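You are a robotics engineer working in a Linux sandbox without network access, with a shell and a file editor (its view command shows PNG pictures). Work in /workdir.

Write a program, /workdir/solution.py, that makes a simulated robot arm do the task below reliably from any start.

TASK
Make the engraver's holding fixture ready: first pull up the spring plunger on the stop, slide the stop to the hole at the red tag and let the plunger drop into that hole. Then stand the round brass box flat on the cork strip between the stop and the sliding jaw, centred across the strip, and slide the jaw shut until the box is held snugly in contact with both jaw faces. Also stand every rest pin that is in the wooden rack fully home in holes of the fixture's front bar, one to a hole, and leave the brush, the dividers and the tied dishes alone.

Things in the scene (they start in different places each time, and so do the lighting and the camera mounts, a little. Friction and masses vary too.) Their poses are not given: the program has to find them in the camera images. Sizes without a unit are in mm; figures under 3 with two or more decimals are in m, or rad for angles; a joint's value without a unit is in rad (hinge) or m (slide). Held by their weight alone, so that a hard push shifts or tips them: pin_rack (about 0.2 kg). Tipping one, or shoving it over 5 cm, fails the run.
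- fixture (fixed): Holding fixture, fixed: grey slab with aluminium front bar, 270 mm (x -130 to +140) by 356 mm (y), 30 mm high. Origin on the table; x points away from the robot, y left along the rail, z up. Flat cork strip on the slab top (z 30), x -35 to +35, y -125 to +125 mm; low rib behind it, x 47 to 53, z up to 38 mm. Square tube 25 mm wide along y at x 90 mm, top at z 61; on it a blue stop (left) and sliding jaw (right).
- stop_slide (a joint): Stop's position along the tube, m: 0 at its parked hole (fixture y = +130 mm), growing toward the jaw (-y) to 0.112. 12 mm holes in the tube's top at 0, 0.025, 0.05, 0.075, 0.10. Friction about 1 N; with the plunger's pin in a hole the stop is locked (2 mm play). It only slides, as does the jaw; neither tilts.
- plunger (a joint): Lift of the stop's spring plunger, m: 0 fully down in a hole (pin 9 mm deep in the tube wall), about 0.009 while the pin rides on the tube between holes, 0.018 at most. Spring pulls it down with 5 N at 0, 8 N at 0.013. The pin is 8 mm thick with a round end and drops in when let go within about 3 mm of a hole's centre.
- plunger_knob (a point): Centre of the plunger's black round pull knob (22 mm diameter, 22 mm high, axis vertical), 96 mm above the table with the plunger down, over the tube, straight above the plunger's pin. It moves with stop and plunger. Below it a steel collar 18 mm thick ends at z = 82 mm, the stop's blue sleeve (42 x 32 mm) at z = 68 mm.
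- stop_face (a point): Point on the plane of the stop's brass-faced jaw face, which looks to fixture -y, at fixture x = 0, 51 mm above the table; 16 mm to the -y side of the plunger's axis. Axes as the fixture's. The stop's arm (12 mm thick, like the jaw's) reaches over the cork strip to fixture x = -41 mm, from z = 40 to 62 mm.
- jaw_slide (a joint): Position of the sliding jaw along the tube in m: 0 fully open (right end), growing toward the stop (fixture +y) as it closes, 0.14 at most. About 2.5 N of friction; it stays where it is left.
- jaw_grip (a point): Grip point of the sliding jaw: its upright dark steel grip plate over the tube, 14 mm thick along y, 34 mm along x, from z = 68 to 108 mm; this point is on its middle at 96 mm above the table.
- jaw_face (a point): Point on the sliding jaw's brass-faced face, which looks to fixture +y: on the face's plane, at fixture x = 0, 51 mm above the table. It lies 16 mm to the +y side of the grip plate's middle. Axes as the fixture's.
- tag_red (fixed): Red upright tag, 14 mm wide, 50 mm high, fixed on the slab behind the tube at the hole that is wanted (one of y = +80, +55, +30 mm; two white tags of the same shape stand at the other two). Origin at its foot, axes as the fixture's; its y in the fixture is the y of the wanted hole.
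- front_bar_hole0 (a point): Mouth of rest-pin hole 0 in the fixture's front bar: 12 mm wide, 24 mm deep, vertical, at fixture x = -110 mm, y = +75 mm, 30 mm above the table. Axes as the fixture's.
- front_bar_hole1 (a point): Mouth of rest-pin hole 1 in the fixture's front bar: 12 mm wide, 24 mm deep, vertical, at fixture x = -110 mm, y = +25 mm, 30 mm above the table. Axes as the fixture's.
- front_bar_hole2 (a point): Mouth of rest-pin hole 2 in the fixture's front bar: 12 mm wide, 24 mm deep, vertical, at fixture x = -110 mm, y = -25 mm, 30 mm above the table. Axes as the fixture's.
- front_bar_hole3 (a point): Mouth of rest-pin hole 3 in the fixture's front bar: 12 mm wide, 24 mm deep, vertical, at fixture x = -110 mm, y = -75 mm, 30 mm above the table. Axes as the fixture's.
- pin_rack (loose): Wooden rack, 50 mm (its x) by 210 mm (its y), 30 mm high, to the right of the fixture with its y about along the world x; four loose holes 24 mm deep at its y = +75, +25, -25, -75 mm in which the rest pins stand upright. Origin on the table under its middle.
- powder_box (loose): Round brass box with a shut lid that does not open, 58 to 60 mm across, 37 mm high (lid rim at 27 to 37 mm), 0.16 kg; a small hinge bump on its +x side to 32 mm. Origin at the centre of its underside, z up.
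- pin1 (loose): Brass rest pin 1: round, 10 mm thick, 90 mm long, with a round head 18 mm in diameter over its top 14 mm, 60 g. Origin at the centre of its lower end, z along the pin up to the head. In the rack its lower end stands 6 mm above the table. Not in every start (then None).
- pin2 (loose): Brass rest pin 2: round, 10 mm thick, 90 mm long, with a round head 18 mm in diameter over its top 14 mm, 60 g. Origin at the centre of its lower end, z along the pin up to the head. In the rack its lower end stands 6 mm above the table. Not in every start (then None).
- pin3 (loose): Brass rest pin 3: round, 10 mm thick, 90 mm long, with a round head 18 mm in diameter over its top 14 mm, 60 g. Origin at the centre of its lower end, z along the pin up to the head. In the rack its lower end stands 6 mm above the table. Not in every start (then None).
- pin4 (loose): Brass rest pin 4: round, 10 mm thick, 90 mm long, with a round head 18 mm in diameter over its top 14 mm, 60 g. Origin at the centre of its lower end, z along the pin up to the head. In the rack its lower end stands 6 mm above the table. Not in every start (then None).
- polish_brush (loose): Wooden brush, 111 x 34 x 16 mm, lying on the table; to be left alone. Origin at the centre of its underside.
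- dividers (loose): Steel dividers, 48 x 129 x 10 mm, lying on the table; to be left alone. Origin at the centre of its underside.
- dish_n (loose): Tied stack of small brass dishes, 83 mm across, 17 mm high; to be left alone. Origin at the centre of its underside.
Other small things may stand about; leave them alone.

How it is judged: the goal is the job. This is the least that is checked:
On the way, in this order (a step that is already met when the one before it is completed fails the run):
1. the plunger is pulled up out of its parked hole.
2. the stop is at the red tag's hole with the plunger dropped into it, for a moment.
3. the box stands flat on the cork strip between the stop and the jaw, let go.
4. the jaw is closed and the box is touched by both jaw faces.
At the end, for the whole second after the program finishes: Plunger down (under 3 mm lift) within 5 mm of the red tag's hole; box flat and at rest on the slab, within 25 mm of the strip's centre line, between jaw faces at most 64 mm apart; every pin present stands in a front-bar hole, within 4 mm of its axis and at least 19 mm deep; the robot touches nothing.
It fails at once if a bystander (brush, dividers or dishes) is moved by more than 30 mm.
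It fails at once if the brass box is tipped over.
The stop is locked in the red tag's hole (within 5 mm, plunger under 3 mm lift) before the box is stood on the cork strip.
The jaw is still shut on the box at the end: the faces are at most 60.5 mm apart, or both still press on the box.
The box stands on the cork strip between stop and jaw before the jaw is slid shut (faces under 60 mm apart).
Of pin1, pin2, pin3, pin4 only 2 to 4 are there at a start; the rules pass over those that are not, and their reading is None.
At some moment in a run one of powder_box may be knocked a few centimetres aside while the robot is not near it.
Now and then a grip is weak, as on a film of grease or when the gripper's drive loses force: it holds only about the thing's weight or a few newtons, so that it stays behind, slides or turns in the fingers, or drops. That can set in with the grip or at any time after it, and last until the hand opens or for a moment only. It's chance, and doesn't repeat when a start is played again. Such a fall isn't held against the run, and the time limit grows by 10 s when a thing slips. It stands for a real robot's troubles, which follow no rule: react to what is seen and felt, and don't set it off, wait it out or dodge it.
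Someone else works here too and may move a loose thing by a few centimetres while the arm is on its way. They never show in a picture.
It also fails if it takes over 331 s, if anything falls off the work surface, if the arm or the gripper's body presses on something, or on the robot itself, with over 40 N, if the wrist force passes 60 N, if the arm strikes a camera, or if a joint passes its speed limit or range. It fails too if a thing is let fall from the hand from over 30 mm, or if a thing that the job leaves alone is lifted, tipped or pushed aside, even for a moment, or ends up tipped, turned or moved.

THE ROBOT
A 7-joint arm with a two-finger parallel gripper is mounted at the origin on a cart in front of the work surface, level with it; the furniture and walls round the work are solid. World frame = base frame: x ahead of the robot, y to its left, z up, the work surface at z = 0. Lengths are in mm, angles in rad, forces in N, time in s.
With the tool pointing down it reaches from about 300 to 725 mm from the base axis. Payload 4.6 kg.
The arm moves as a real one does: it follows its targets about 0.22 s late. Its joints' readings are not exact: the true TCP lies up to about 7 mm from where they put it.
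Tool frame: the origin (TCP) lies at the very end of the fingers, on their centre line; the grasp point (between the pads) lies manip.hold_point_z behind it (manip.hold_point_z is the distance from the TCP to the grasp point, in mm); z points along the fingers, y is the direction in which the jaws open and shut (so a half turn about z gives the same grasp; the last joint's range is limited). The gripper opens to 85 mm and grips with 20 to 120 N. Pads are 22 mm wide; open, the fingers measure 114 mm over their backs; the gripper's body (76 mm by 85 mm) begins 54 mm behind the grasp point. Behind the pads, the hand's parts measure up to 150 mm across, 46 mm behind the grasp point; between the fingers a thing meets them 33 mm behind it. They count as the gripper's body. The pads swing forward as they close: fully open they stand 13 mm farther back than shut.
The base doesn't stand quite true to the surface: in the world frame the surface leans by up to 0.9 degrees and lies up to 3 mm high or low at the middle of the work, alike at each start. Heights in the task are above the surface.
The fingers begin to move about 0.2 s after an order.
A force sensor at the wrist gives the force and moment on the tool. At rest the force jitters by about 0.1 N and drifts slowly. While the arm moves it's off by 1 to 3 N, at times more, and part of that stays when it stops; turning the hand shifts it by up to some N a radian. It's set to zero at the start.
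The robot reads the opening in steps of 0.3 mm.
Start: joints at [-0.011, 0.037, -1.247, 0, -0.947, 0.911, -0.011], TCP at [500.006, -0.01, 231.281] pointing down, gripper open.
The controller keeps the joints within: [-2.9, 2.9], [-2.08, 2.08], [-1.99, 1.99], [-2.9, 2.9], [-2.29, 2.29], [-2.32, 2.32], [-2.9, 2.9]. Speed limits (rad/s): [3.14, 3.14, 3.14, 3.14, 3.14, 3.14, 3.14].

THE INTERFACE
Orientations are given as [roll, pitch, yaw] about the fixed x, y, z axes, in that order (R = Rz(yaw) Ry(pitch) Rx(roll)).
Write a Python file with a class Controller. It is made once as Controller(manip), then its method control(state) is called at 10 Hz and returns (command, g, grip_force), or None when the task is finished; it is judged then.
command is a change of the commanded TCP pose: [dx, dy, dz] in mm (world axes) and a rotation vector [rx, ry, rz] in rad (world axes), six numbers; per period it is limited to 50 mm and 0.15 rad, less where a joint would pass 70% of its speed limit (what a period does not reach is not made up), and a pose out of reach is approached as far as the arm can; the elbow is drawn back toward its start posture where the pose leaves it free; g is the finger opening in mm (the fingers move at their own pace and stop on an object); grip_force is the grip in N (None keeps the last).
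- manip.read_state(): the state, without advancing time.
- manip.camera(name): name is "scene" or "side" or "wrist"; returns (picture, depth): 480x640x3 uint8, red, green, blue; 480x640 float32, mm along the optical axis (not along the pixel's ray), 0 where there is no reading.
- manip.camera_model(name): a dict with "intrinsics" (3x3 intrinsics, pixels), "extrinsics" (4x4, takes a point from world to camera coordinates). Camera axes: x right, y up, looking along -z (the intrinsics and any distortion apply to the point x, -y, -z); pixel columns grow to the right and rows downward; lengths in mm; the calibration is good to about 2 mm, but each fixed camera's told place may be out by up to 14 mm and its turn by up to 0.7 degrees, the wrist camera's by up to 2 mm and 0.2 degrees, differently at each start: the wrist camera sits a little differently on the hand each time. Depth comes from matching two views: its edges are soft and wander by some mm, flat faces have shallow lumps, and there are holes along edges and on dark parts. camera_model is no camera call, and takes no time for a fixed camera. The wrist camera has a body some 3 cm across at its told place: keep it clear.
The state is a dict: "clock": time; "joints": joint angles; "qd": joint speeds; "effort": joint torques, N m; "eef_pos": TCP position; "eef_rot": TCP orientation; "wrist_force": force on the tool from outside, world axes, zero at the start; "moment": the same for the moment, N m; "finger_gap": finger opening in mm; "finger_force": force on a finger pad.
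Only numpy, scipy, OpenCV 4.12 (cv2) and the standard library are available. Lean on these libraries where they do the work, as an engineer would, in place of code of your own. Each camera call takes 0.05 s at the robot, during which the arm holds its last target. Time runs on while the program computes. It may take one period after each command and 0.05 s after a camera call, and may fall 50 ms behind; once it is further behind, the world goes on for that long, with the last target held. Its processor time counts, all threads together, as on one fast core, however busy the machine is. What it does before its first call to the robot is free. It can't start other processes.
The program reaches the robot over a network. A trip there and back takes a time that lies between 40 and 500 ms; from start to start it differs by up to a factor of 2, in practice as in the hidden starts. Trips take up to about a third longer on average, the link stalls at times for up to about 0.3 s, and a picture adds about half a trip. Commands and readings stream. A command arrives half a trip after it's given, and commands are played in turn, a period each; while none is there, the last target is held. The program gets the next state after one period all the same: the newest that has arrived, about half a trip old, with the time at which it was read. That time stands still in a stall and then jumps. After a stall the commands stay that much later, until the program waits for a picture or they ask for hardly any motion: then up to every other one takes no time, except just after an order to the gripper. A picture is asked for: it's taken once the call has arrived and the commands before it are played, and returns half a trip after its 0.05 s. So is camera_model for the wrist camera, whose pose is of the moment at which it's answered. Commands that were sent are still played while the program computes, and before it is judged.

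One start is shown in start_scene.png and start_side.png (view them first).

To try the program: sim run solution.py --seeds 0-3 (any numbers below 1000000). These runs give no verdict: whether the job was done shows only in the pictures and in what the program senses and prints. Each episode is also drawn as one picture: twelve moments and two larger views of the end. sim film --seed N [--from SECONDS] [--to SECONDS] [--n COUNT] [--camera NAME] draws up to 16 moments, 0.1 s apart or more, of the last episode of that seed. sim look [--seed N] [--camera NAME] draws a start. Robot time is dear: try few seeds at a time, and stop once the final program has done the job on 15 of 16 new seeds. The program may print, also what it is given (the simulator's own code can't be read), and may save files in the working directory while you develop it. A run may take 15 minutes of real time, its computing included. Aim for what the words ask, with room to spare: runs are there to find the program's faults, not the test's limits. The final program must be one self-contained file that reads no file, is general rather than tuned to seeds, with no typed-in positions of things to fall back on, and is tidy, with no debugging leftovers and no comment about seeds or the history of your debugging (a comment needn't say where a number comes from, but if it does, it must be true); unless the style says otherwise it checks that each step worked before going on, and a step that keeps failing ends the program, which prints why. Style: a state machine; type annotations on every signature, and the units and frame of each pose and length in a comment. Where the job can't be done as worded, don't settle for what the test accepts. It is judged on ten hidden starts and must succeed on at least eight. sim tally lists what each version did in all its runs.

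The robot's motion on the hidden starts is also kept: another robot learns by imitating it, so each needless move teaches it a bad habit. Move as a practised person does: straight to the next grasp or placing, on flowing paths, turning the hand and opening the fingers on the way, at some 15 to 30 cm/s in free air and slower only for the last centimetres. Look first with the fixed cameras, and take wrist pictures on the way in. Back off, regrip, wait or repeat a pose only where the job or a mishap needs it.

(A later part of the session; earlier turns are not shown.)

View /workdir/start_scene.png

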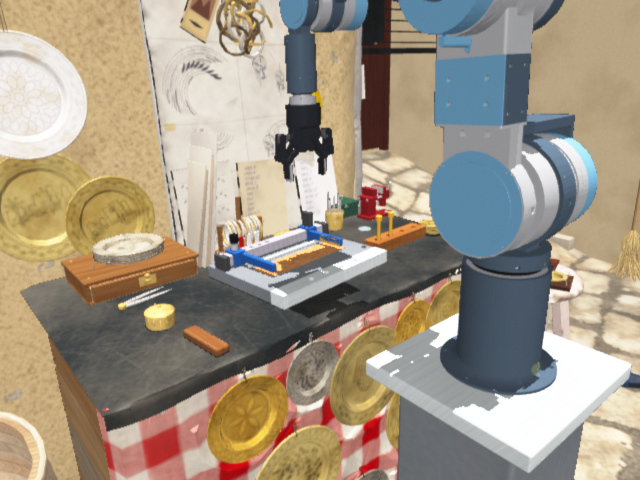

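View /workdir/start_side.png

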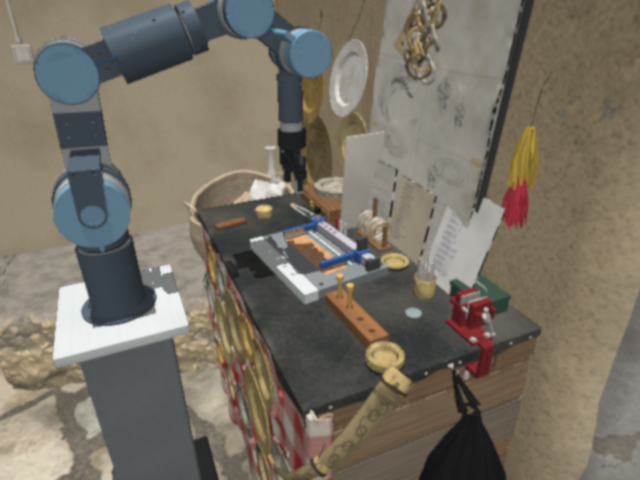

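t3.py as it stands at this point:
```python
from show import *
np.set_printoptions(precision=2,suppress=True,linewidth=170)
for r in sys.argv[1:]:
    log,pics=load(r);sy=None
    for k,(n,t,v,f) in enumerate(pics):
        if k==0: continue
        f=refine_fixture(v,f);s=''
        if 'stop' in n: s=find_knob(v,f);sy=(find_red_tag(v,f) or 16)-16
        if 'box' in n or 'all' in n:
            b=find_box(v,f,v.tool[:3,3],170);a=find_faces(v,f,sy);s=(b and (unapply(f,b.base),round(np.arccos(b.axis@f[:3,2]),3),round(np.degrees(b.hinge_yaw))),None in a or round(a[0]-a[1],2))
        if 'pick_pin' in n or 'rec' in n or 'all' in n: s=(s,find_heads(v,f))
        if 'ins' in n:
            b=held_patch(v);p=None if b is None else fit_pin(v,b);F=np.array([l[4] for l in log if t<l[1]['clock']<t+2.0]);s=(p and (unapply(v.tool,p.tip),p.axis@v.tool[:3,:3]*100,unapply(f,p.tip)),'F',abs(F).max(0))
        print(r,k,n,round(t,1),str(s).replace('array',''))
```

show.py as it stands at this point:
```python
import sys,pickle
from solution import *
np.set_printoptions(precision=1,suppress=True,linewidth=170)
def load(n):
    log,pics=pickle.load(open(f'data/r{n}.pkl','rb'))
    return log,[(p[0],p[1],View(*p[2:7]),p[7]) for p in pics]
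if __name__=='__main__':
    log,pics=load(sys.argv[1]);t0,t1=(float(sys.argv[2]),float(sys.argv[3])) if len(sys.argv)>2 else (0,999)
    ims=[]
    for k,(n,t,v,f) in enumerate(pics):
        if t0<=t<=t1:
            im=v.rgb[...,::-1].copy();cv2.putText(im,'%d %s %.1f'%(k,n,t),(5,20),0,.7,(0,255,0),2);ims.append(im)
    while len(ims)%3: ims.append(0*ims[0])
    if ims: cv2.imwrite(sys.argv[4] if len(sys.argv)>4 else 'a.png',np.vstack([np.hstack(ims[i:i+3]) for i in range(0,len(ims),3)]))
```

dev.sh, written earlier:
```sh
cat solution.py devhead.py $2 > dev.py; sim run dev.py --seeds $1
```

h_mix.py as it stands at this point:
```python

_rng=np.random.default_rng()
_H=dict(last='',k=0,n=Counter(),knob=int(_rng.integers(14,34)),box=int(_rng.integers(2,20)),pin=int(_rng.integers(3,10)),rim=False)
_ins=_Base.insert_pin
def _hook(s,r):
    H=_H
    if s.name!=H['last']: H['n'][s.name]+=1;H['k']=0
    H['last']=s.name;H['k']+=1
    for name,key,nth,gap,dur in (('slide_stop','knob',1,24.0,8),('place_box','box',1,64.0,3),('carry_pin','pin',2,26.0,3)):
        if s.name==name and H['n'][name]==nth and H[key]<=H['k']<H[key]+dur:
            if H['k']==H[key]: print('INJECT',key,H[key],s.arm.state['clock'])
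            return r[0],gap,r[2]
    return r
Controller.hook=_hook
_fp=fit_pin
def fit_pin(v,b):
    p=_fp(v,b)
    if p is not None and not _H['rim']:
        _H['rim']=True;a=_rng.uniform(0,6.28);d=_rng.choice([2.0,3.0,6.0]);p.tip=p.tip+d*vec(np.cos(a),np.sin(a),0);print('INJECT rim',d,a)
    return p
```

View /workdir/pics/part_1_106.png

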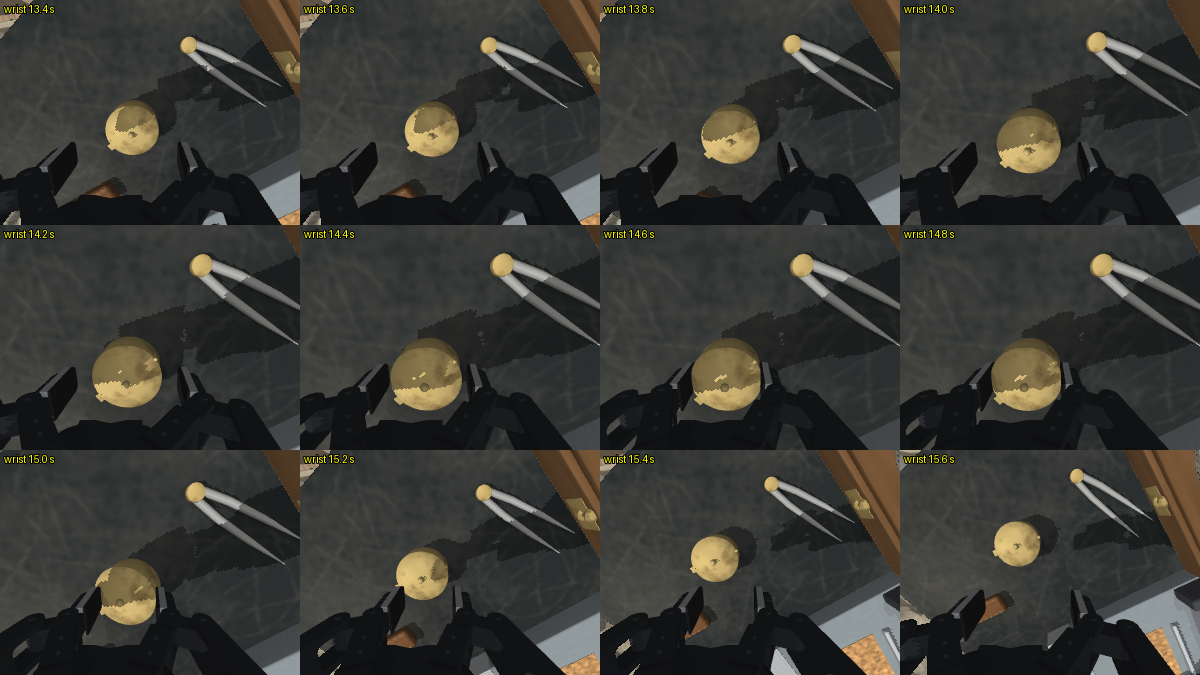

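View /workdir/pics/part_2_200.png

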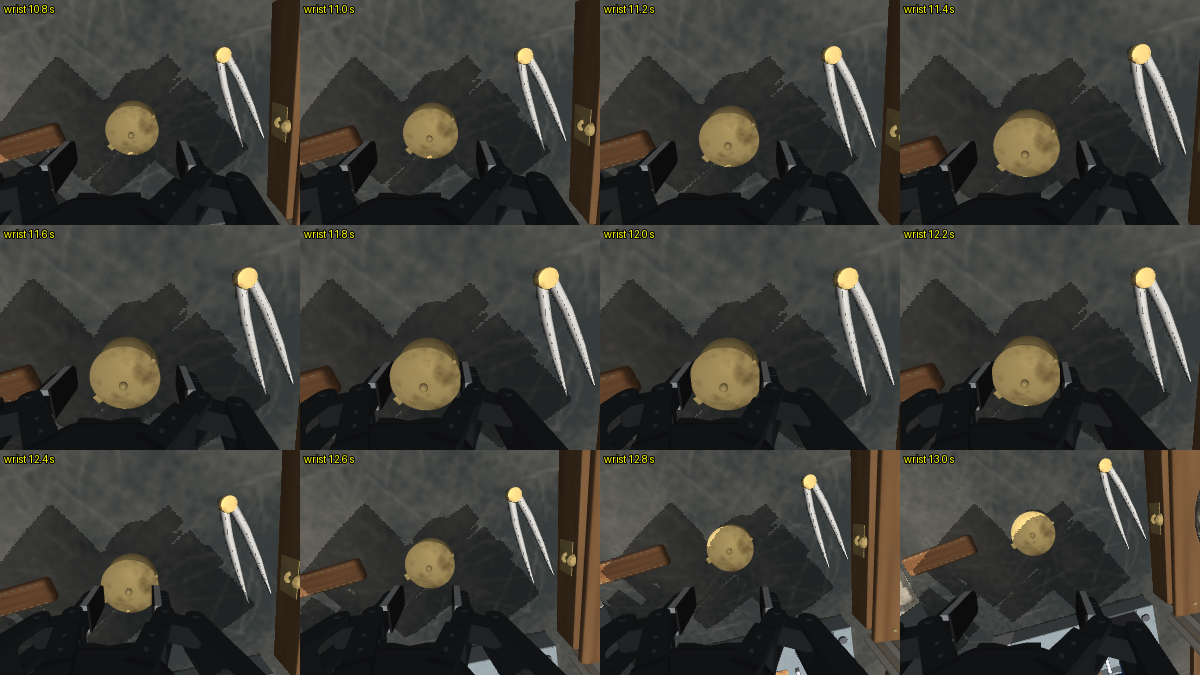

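```bash
cd /workdir && cat h_pin.py; sed -e "s/box=int(_rng.integers(2,20))/box=int(_rng.integers(2,6))/" h_mix.py > h_mix2.py; sh dev.sh 20-21 h_mix2.py
```

```text

_rng=np.random.default_rng()
_H=dict(which=int(_rng.integers(1,3)),tick=int(_rng.integers(5,19)),n=0,k=0,last='')
def _hook(s,r):
    H=_H
    if s.name=='carry_pin' and H['last']!='carry_pin': H['n']+=1;H['k']=0
    H['last']=s.name;H['k']+=1
    if H['n']==H['which'] and H['tick']<=H['k']<H['tick']+3:
        if H['k']==H['tick']: print('INJECT drop',H,s.arm.state['clock'])
        return r[0],26.0,r[2]
    return r
Controller.hook=_hook
seed 20: ran (79.74 s, 0.32 s of it while the program computed)
  peaks (forces smoothed over 0.04 s; joint_speed as a share of its limit): {'wrist_N': 34.23, 'joint_speed': 0.56}; upsets: ['powder_box was moved 26 mm at 14.6 s']
  printed:
    INJECT knob 18 4.2583
    5.1 s: the knob slipped in the fingers
    INJECT box 2 18.2833
    19.1 s: the box slipped out of the fingers
    23.8 s: the box slipped out of the fingers
    INJECT rim 3.0 3.7911620440982166
    46.6 s: the pin did not go down its hole
    INJECT pin 6 54.2417
    55.0 s: the pin slipped out of the fingers
    64.8 s: the pin has shifted in the fingers
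    Done: stop locked, box clamped, 3 pins home.
    r22 survey@0.1 check_stop@2.4 slide_stop@2.5 check_stop@6.0 slide_stop@6.3 check_stop@13.1 pick_box@13.6 place_box@18.2 pick_box@19.1 place_box@23.1 pick_box@23.8 place_box@27.9 check_box@33.1 close_jaw@33.4 check_box@38.7 pick_pin@39.3 carry_pin@42.4 insert_pin@44.4 insert_pin@46.9 pick_pin@49.4 carry_pin@53.8 insert_pin@55.0 recover_pin@55.0 pick_fallen_pin@56.4 carry_pin@60.6 insert_pin@64.0 insert_pin@65.4 pick_pin@67.7 carry_pin@71.9 insert_pin@74.1 pick_pin@76.9 check_all@76.9
seed 21: ran (89.74 s, 1.4 s of it while the program computed)
  peaks (forces smoothed over 0.04 s; joint_speed as a share of its limit): {'wrist_N': 22.54, 'joint_speed': 0.5}; upsets: ['powder_box knocked at 36.3 s']
  printed:
    INJECT knob 18 4.4333
    5.2 s: the knob slipped in the fingers
    INJECT box 5 17.0667
    17.9 s: the box slipped out of the fingers
    36.3 s: the pin slipped out of the fingers
    INJECT pin 5 40.4917
    41.3 s: the pin slipped out of the fingers
    INJECT rim 3.0 5.04605687285878
    45.0 s: the fallen pin is not where it was seen
    Done: stop locked, box clamped, 3 pins home.
    r23 survey@0.0 check_stop@2.5 slide_stop@2.7 check_stop@6.1 slide_stop@6.4 check_stop@12.1 pick_box@12.4 place_box@16.7 pick_box@17.9 place_box@21.5 check_box@26.1 close_jaw@26.3 check_box@31.9 pick_pin@32.2 carry_pin@35.6 insert_pin@36.3 recover_pin@36.3 pick_pin@37.5 carry_pin@40.1 insert_pin@41.3 recover_pin@41.3 pick_fallen_pin@42.6 recover_pin@45.0 pick_fallen_pin@46.7 lay_pin@50.4 recover_pin@55.5 pick_fallen_pin@57.8 carry_pin@62.4 insert_pin@65.8 pick_pin@68.6 carry_pin@72.9 insert_pin@75.2 pick_pin@77.8 carry_pin@82.1 insert_pin@84.4 pick_pin@86.8 check_all@86.8
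seed 20 drawn, picture: /workdir/pics/film_35_20.png
seed 21 drawn, picture: /workdir/pics/film_35_21.png
2 run
```

```bash
cd /workdir && python3 t3.py 22 23 | grep -E "check_all|check_stop"; python3 show.py 23 41 58 a.png
```

View /workdir/a.png

```text
22 1 check_stop 2.5 [ 89.75 131.2  106.87]
22 2 check_stop 6.3 [ 89.66 130.39 106.87]
22 3 check_stop 13.6 [ 90.02  29.26 106.76]
22 23 check_all 78.3 (((([  0.5 , -12.24,  29.77]), np.float64(0.002), 58), 57.1), [([-108.93,   73.7 ,   95.69]), ([-108.36,   24.27,   95.74]), ([-108.06,  -23.78,   95.74])])
23 1 check_stop 2.7 [ 89.03 130.38 106.72]
23 2 check_stop 6.4 [ 89.23 129.72 106.8 ]
23 3 check_stop 12.4 [ 89.26  53.33 106.62]
23 26 check_all 88.3 (((([ 0.96, 13.07, 29.78]), np.float64(0.007), 56), 56.26), [([-108.82,   73.95,   95.64]), ([-108.33,   24.84,   95.59]), ([-108.12,  -24.26,   95.62])])
```

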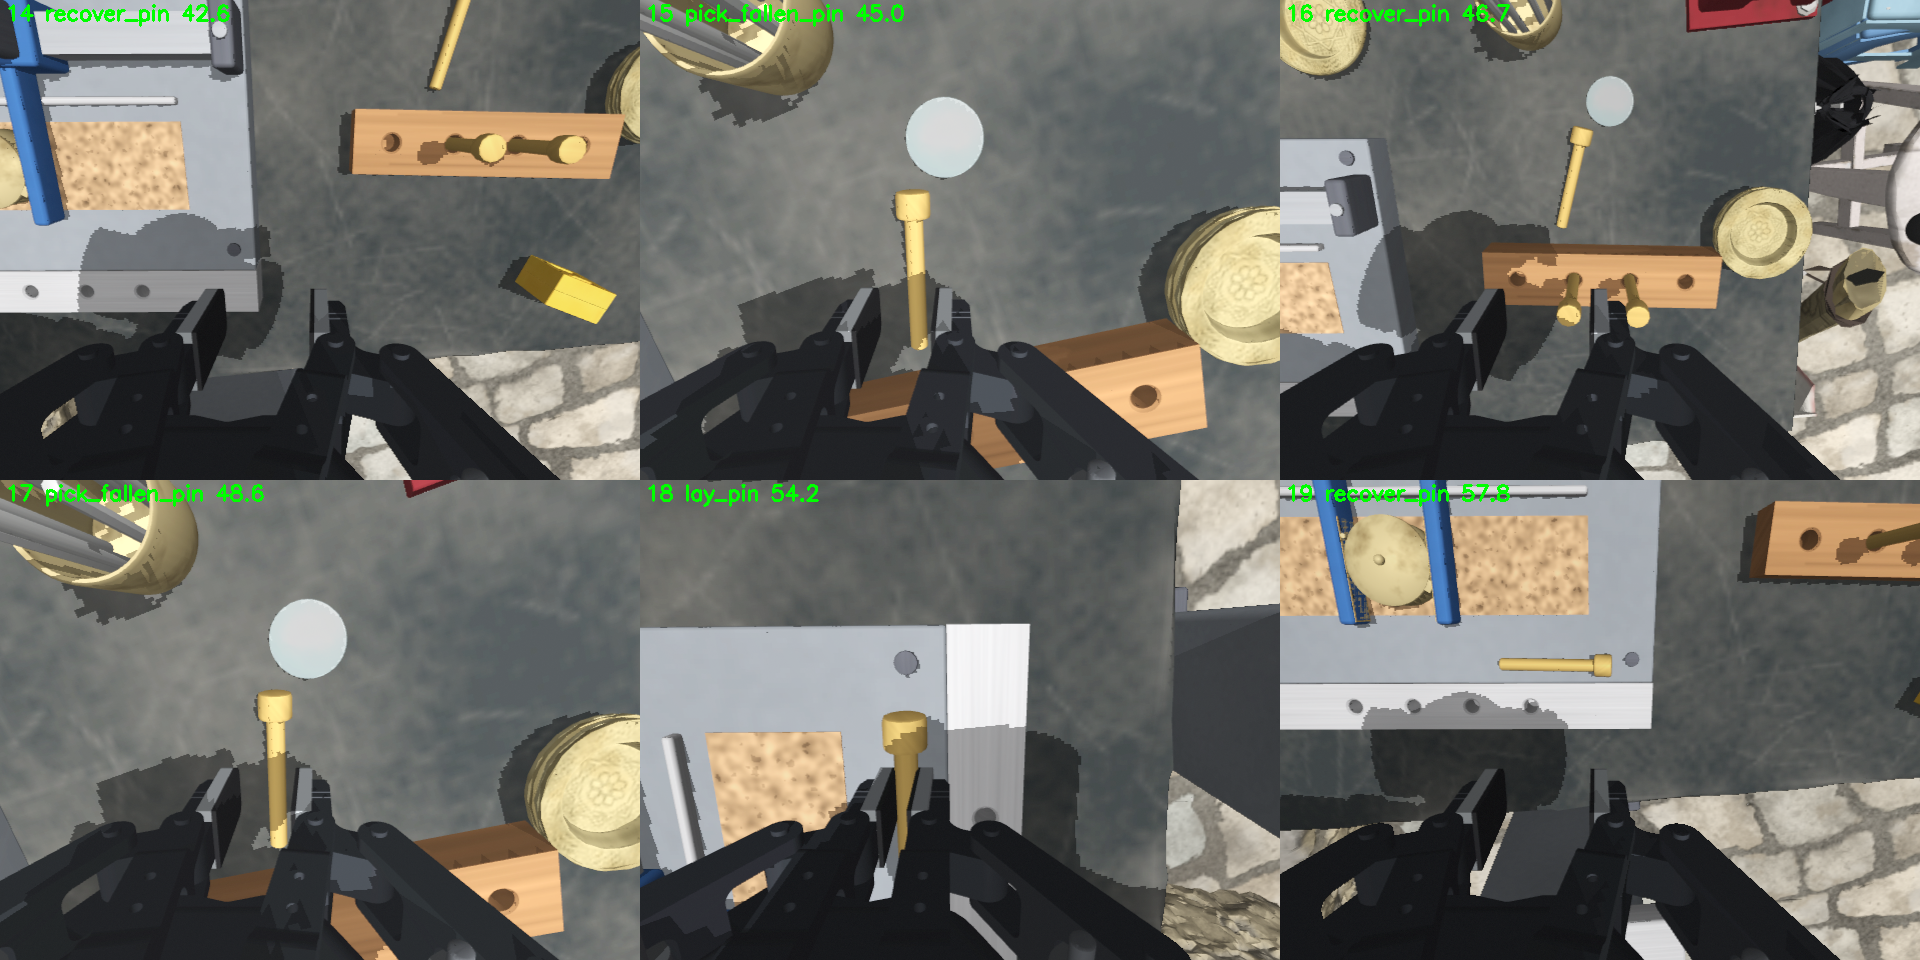

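```bash
cd /workdir && sim run solution.py --seeds 202-205
```

```text
seed 202: ran (43.86 s, 0.37 s of it while the program computed)
  peaks (forces smoothed over 0.04 s; joint_speed as a share of its limit): {'wrist_N': 21.25, 'joint_speed': 0.46}; upsets: ['powder_box knocked at 25.0 s']
  printed:
    Done: stop locked, box clamped, 2 pins home.
seed 203: ran (49.03 s, 0.61 s of it while the program computed)
  peaks (forces smoothed over 0.04 s; joint_speed as a share of its limit): {'wrist_N': 27.38, 'joint_speed': 0.34}; upsets: ['powder_box was moved 23 mm at 11.7 s', 'powder_box knocked at 28.1 s']
  printed:
    Done: stop locked, box clamped, 2 pins home.
seed 204: ran (57.49 s, 0.54 s of it while the program computed)
  peaks (forces smoothed over 0.04 s; joint_speed as a share of its limit): {'wrist_N': 24.22, 'joint_speed': 0.32}
  printed:
    28.2 s: the pin slipped out of the fingers
    Done: stop locked, box clamped, 3 pins home.
seed 205: ran (46.12 s, 0.27 s of it while the program computed)
  peaks (forces smoothed over 0.04 s; joint_speed as a share of its limit): {'wrist_N': 24.77, 'joint_speed': 0.35}; upsets: ['powder_box was moved 21 mm at 9.7 s']
  printed:
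    Done: stop locked, box clamped, 2 pins home.
seed 202 drawn, picture: /workdir/pics/film_39_202.png
seed 203 drawn, picture: /workdir/pics/film_39_203.png
seed 204 drawn, picture: /workdir/pics/film_39_204.png
seed 205 drawn, picture: /workdir/pics/film_39_205.png
4 run
```

```bash
cd /workdir && cat > ends.py <<'EOF'
import sys,glob,cv2,numpy as np
ims=[cv2.imread(sorted(glob.glob(f'pics/film_*_{s}.png'))[-1])[675:] for s in sys.argv[1:]]
for im,s in zip(ims,sys.argv[1:]): cv2.putText(im,s,(10,50),0,1,(0,255,0),2)
cv2.imwrite('a.png',np.vstack(ims))
EOF
python3 ends.py 202 203 204 205
```

View /workdir/a.png

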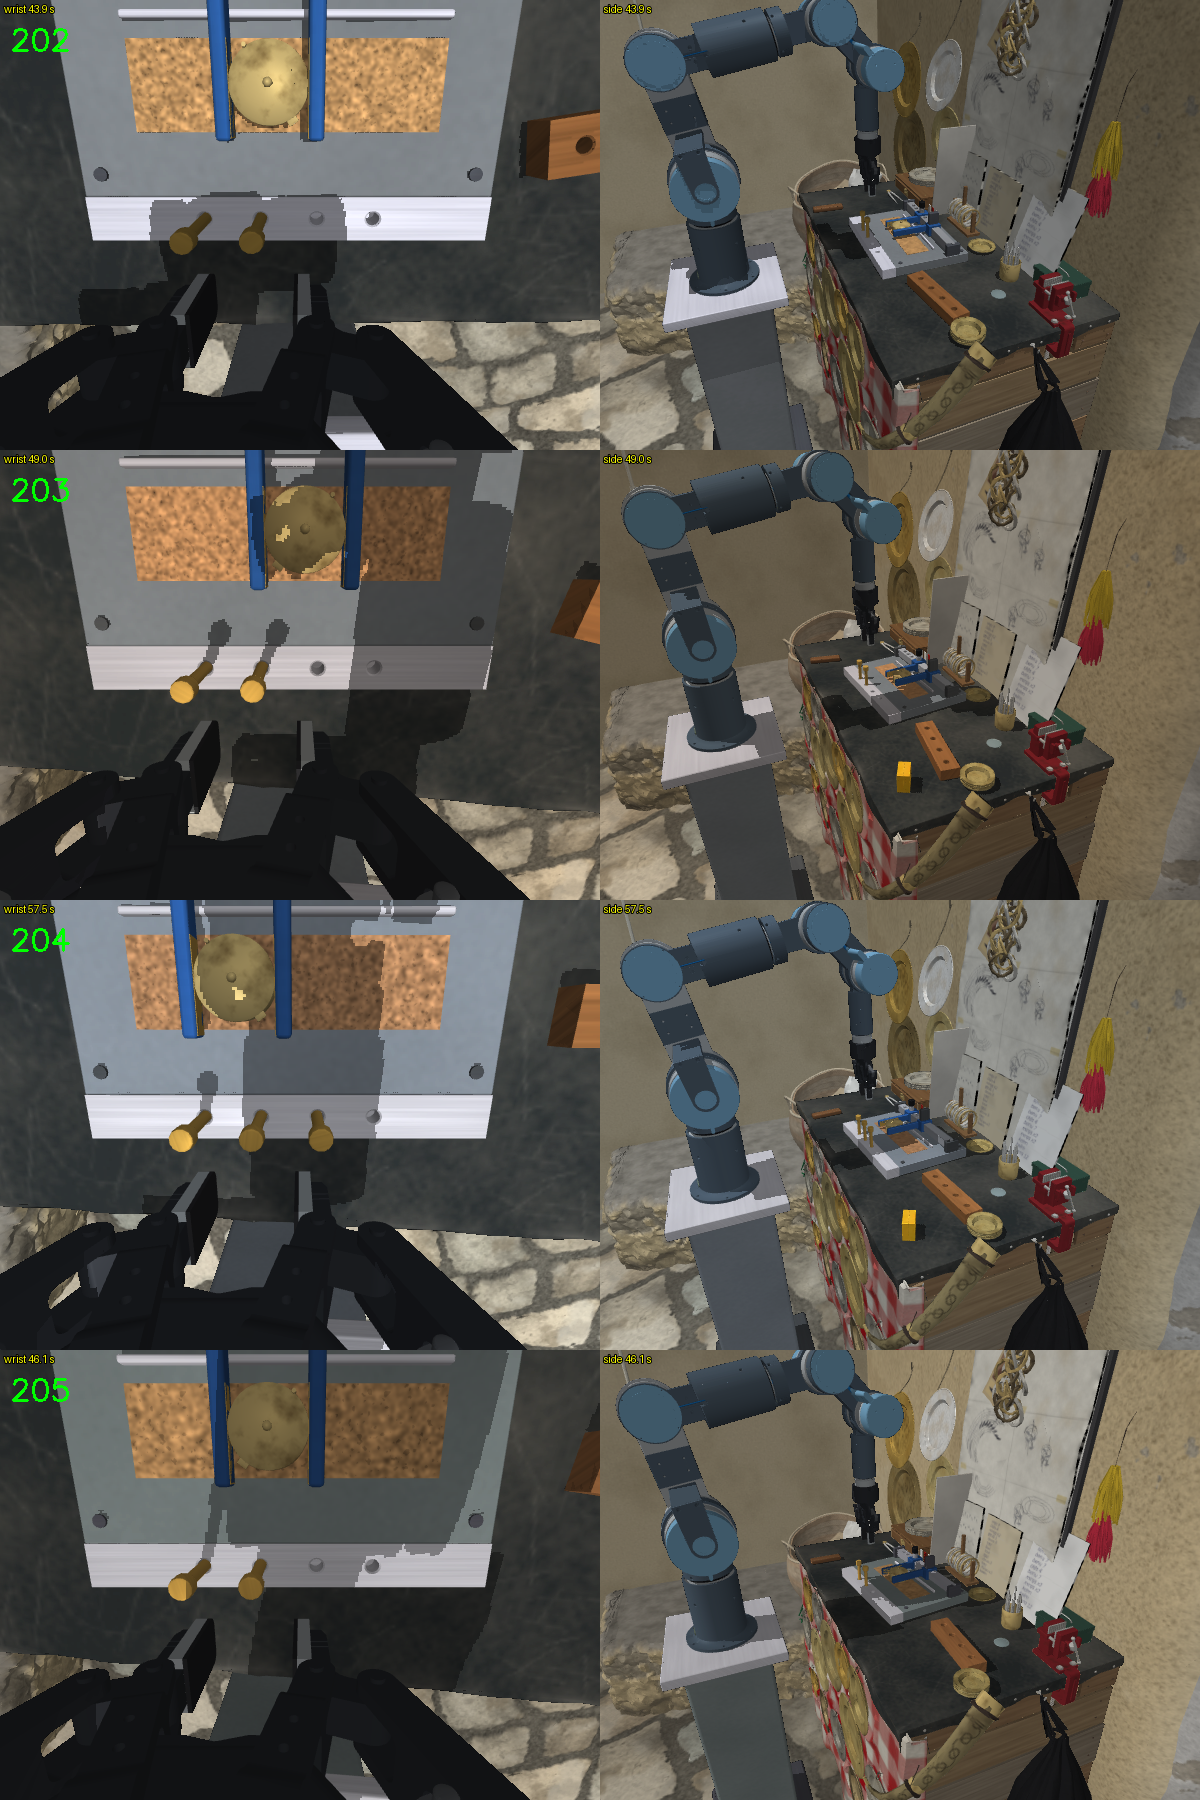

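```bash
cd /workdir && sim run solution.py --seeds 206-209 && python3 ends.py 206 207 208 209
```

View /workdir/a.png

```text
seed 206: ran (62.12 s, 0.17 s of it while the program computed)
  peaks (forces smoothed over 0.04 s; joint_speed as a share of its limit): {'wrist_N': 22.76, 'joint_speed': 0.35}; upsets: ['powder_box was moved 22 mm at 10.0 s', 'powder_box knocked at 56.6 s']
  printed:
    Done: stop locked, box clamped, 4 pins home.
seed 207: ran (59.83 s, 0.23 s of it while the program computed)
  peaks (forces smoothed over 0.04 s; joint_speed as a share of its limit): {'wrist_N': 24.52, 'joint_speed': 0.37}; upsets: ['powder_box was moved 16 mm at 1.8 s', 'powder_box knocked at 8.2 s']
  printed:
    Done: stop locked, box clamped, 4 pins home.
seed 208: ran (47.0 s, 0.2 s of it while the program computed)
  peaks (forces smoothed over 0.04 s; joint_speed as a share of its limit): {'wrist_N': 24.27, 'joint_speed': 0.37}
  printed:
    Done: stop locked, box clamped, 2 pins home.
seed 209: ran (68.39 s, 0.48 s of it while the program computed)
  peaks (forces smoothed over 0.04 s; joint_speed as a share of its limit): {'wrist_N': 25.85, 'joint_speed': 0.34}
  printed:
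    14.8 s: the box slipped out of the fingers
    Done: stop locked, box clamped, 4 pins home.
seed 206 drawn, picture: /workdir/pics/film_43_206.png
seed 207 drawn, picture: /workdir/pics/film_43_207.png
seed 208 drawn, picture: /workdir/pics/film_43_208.png
seed 209 drawn, picture: /workdir/pics/film_43_209.png
4 run
```

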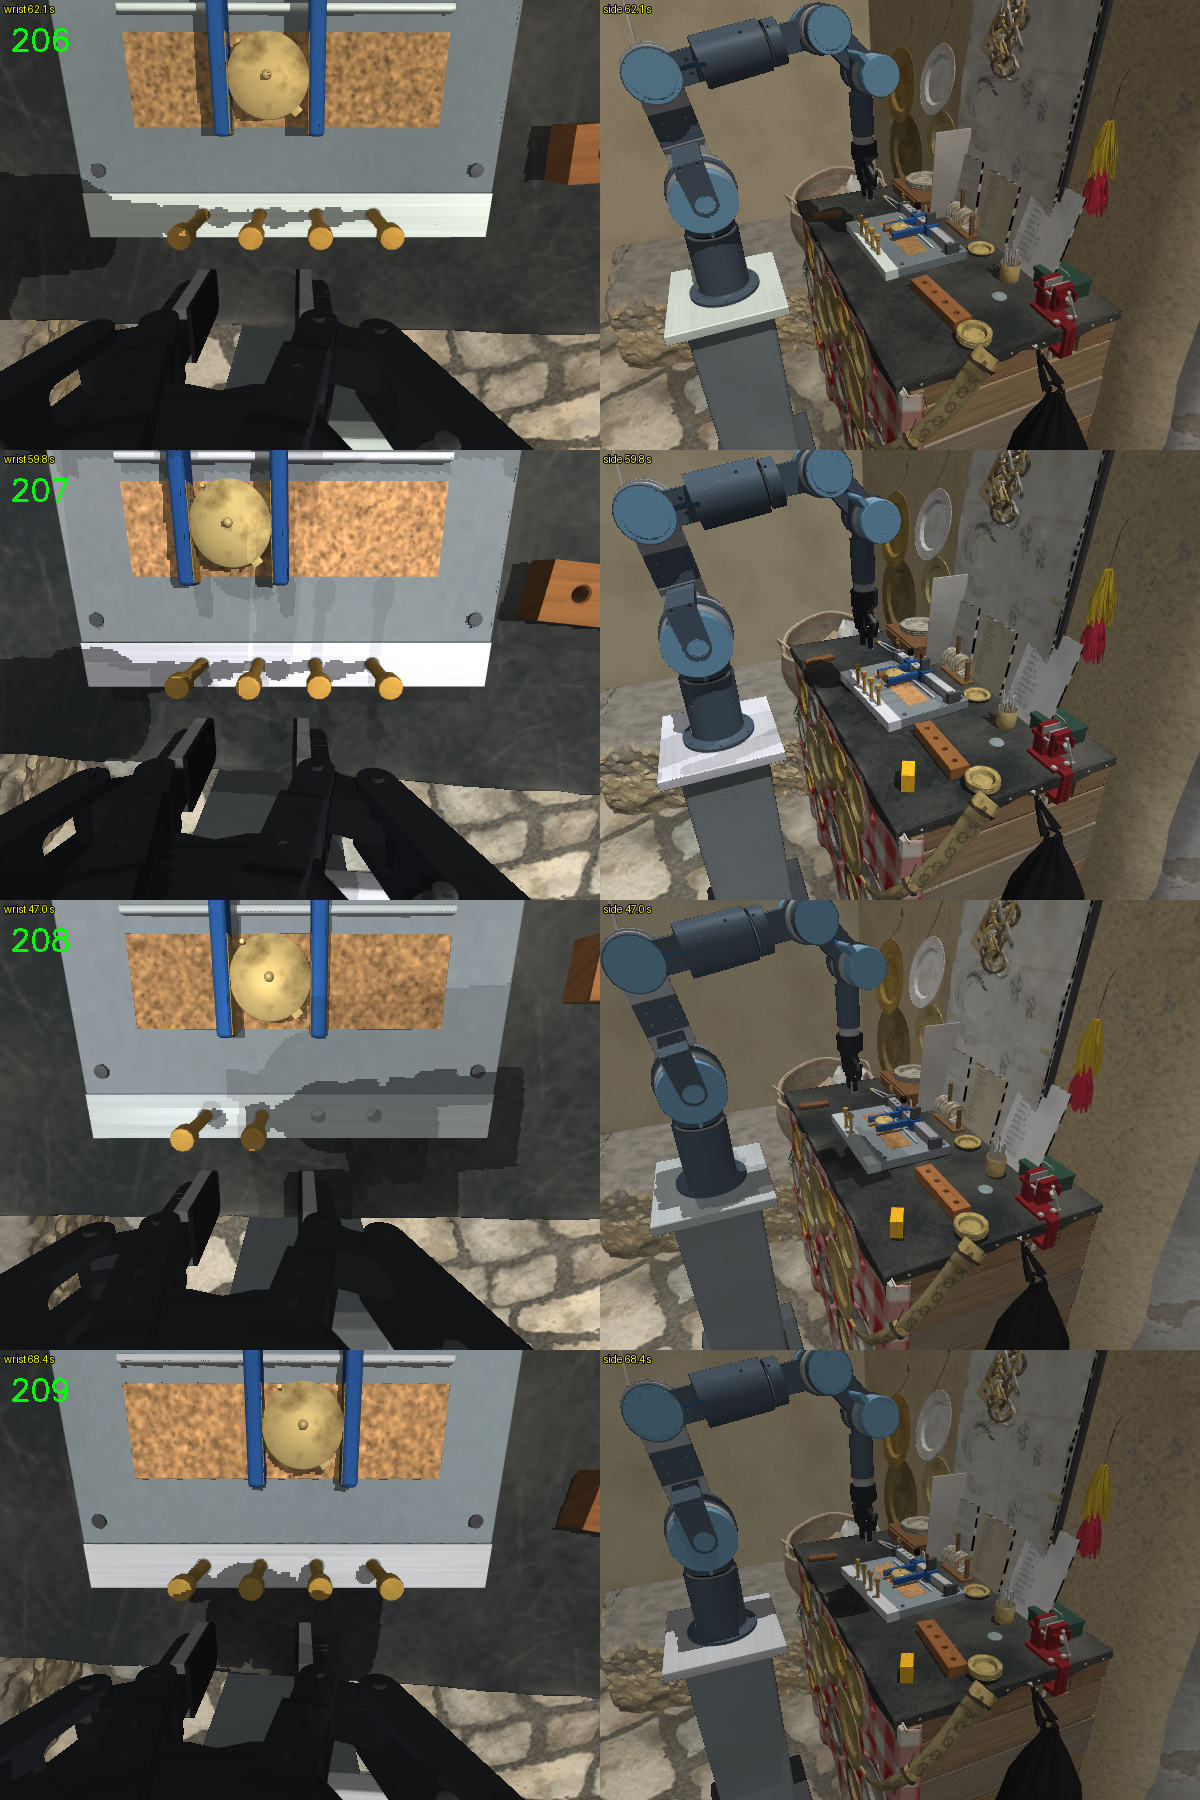

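```bash
cd /workdir && sim run solution.py --seeds 210-213 && python3 ends.py 210 211 212 213; sim tally | tail -3; grep -n -i -E "seed|debug|todo|open\(" solution.py
```

View /workdir/a.png

```text
seed 210: ran (44.79 s, 0.31 s of it while the program computed)
  peaks (forces smoothed over 0.04 s; joint_speed as a share of its limit): {'wrist_N': 25.4, 'joint_speed': 0.37}; upsets: ['powder_box was moved 23 mm at 10.3 s', 'powder_box knocked at 25.0 s']
  printed:
    Done: stop locked, box clamped, 2 pins home.
seed 211: ran (62.75 s, 0.26 s of it while the program computed)
  peaks (forces smoothed over 0.04 s; joint_speed as a share of its limit): {'wrist_N': 22.35, 'joint_speed': 0.33}; upsets: ['powder_box was moved 22 mm at 10.6 s', 'powder_box knocked at 25.8 s']
  printed:
    Done: stop locked, box clamped, 4 pins home.
seed 212: ran (44.13 s, 0.3 s of it while the program computed)
  peaks (forces smoothed over 0.04 s; joint_speed as a share of its limit): {'wrist_N': 23.36, 'joint_speed': 0.4}
  printed:
    Done: stop locked, box clamped, 2 pins home.
seed 213: ran (63.55 s, 0.72 s of it while the program computed)
  peaks (forces smoothed over 0.04 s; joint_speed as a share of its limit): {'wrist_N': 20.88, 'joint_speed': 0.34}
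  printed:
    Done: stop locked, box clamped, 4 pins home.
seed 210 drawn, picture: /workdir/pics/film_47_210.png
seed 211 drawn, picture: /workdir/pics/film_47_211.png
seed 212 drawn, picture: /workdir/pics/film_47_212.png
seed 213 drawn, picture: /workdir/pics/film_47_213.png
4 run
version 8, dev.py: 4 runs, on seeds 16-19; peak wrist force 22 N, highest fall 2 mm, largest shift of a thing to be left alone 0 mm
version 9, solution.py as it stands: 16 runs, on seeds 106,111,200-213; peak wrist force 27 N, highest fall 2 mm, largest shift of a thing to be left alone 0 mm
version 10, dev.py: 2 runs, on seeds 20-21; peak wrist force 34 N, highest fall 36 mm, largest shift of a thing to be left alone 0 mm
```

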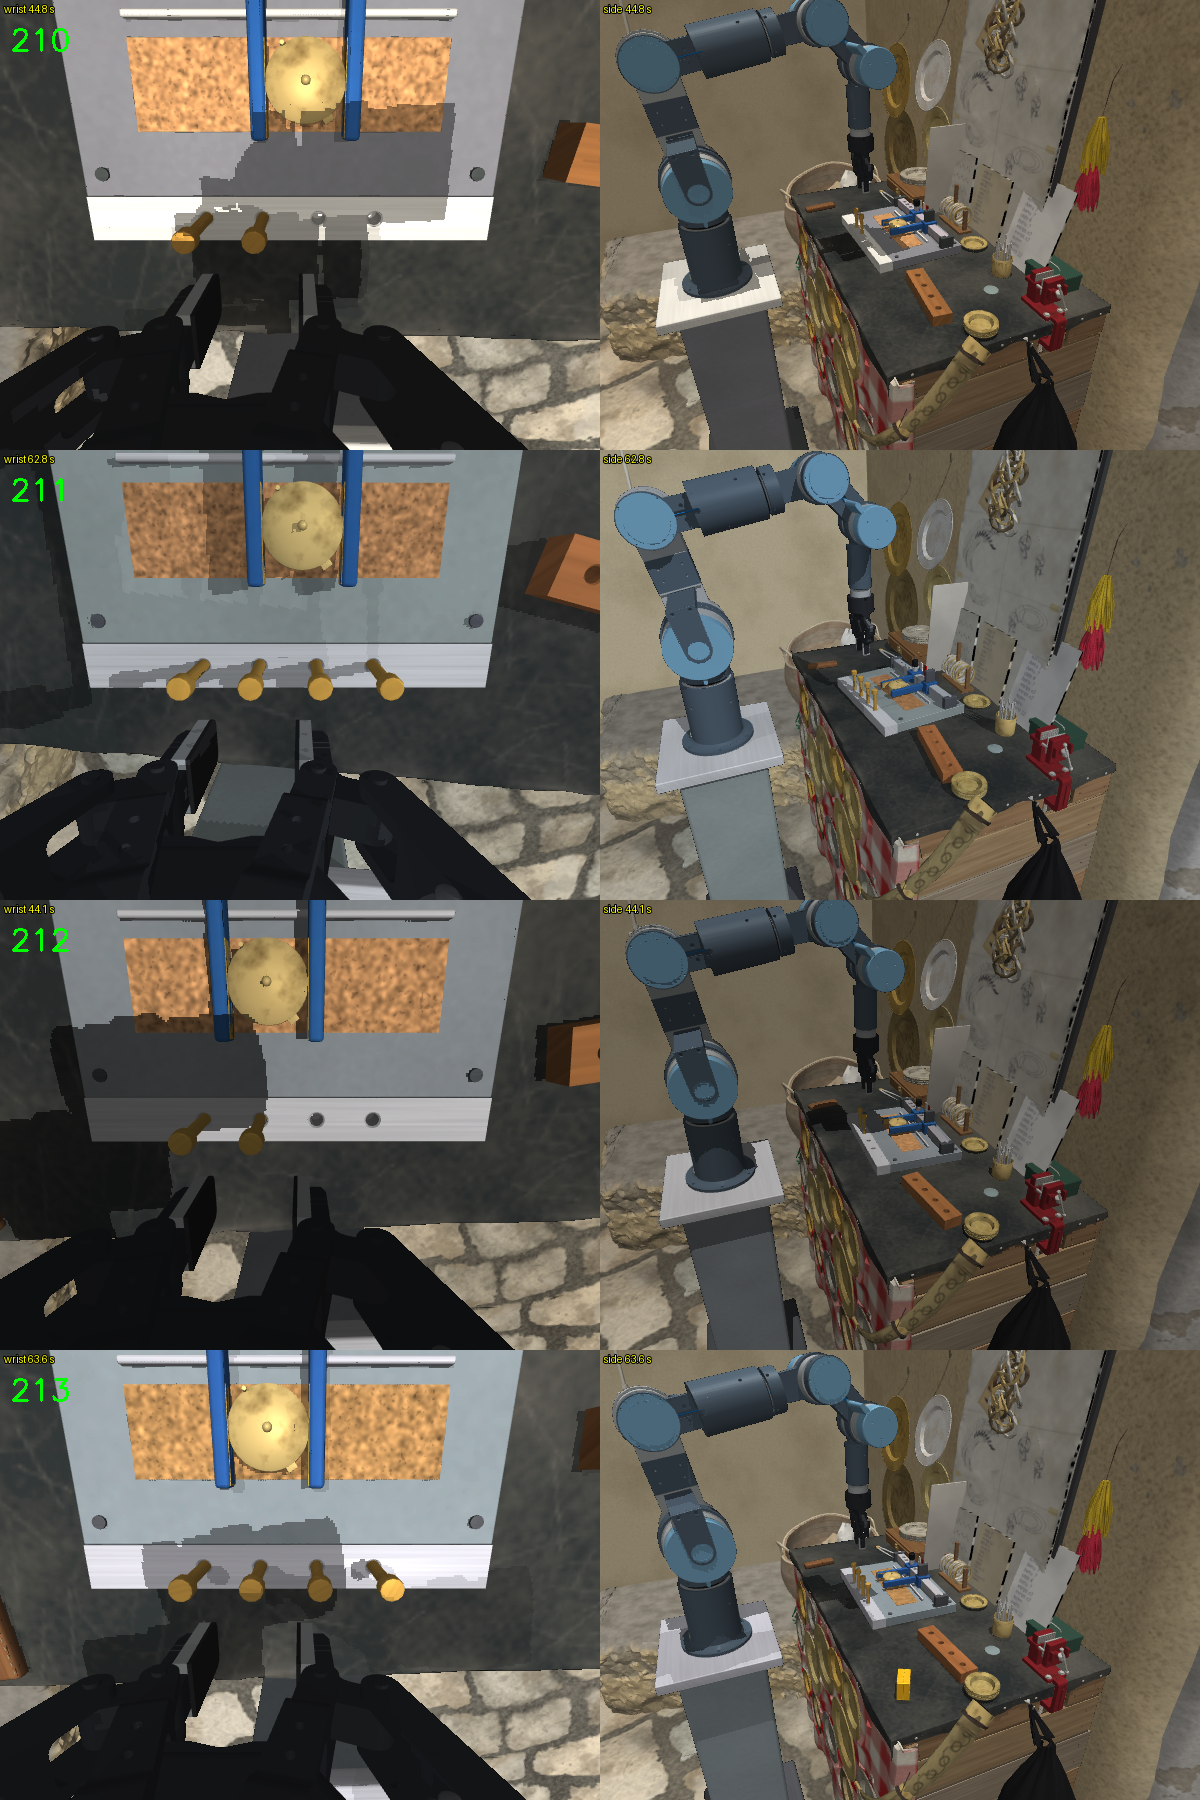

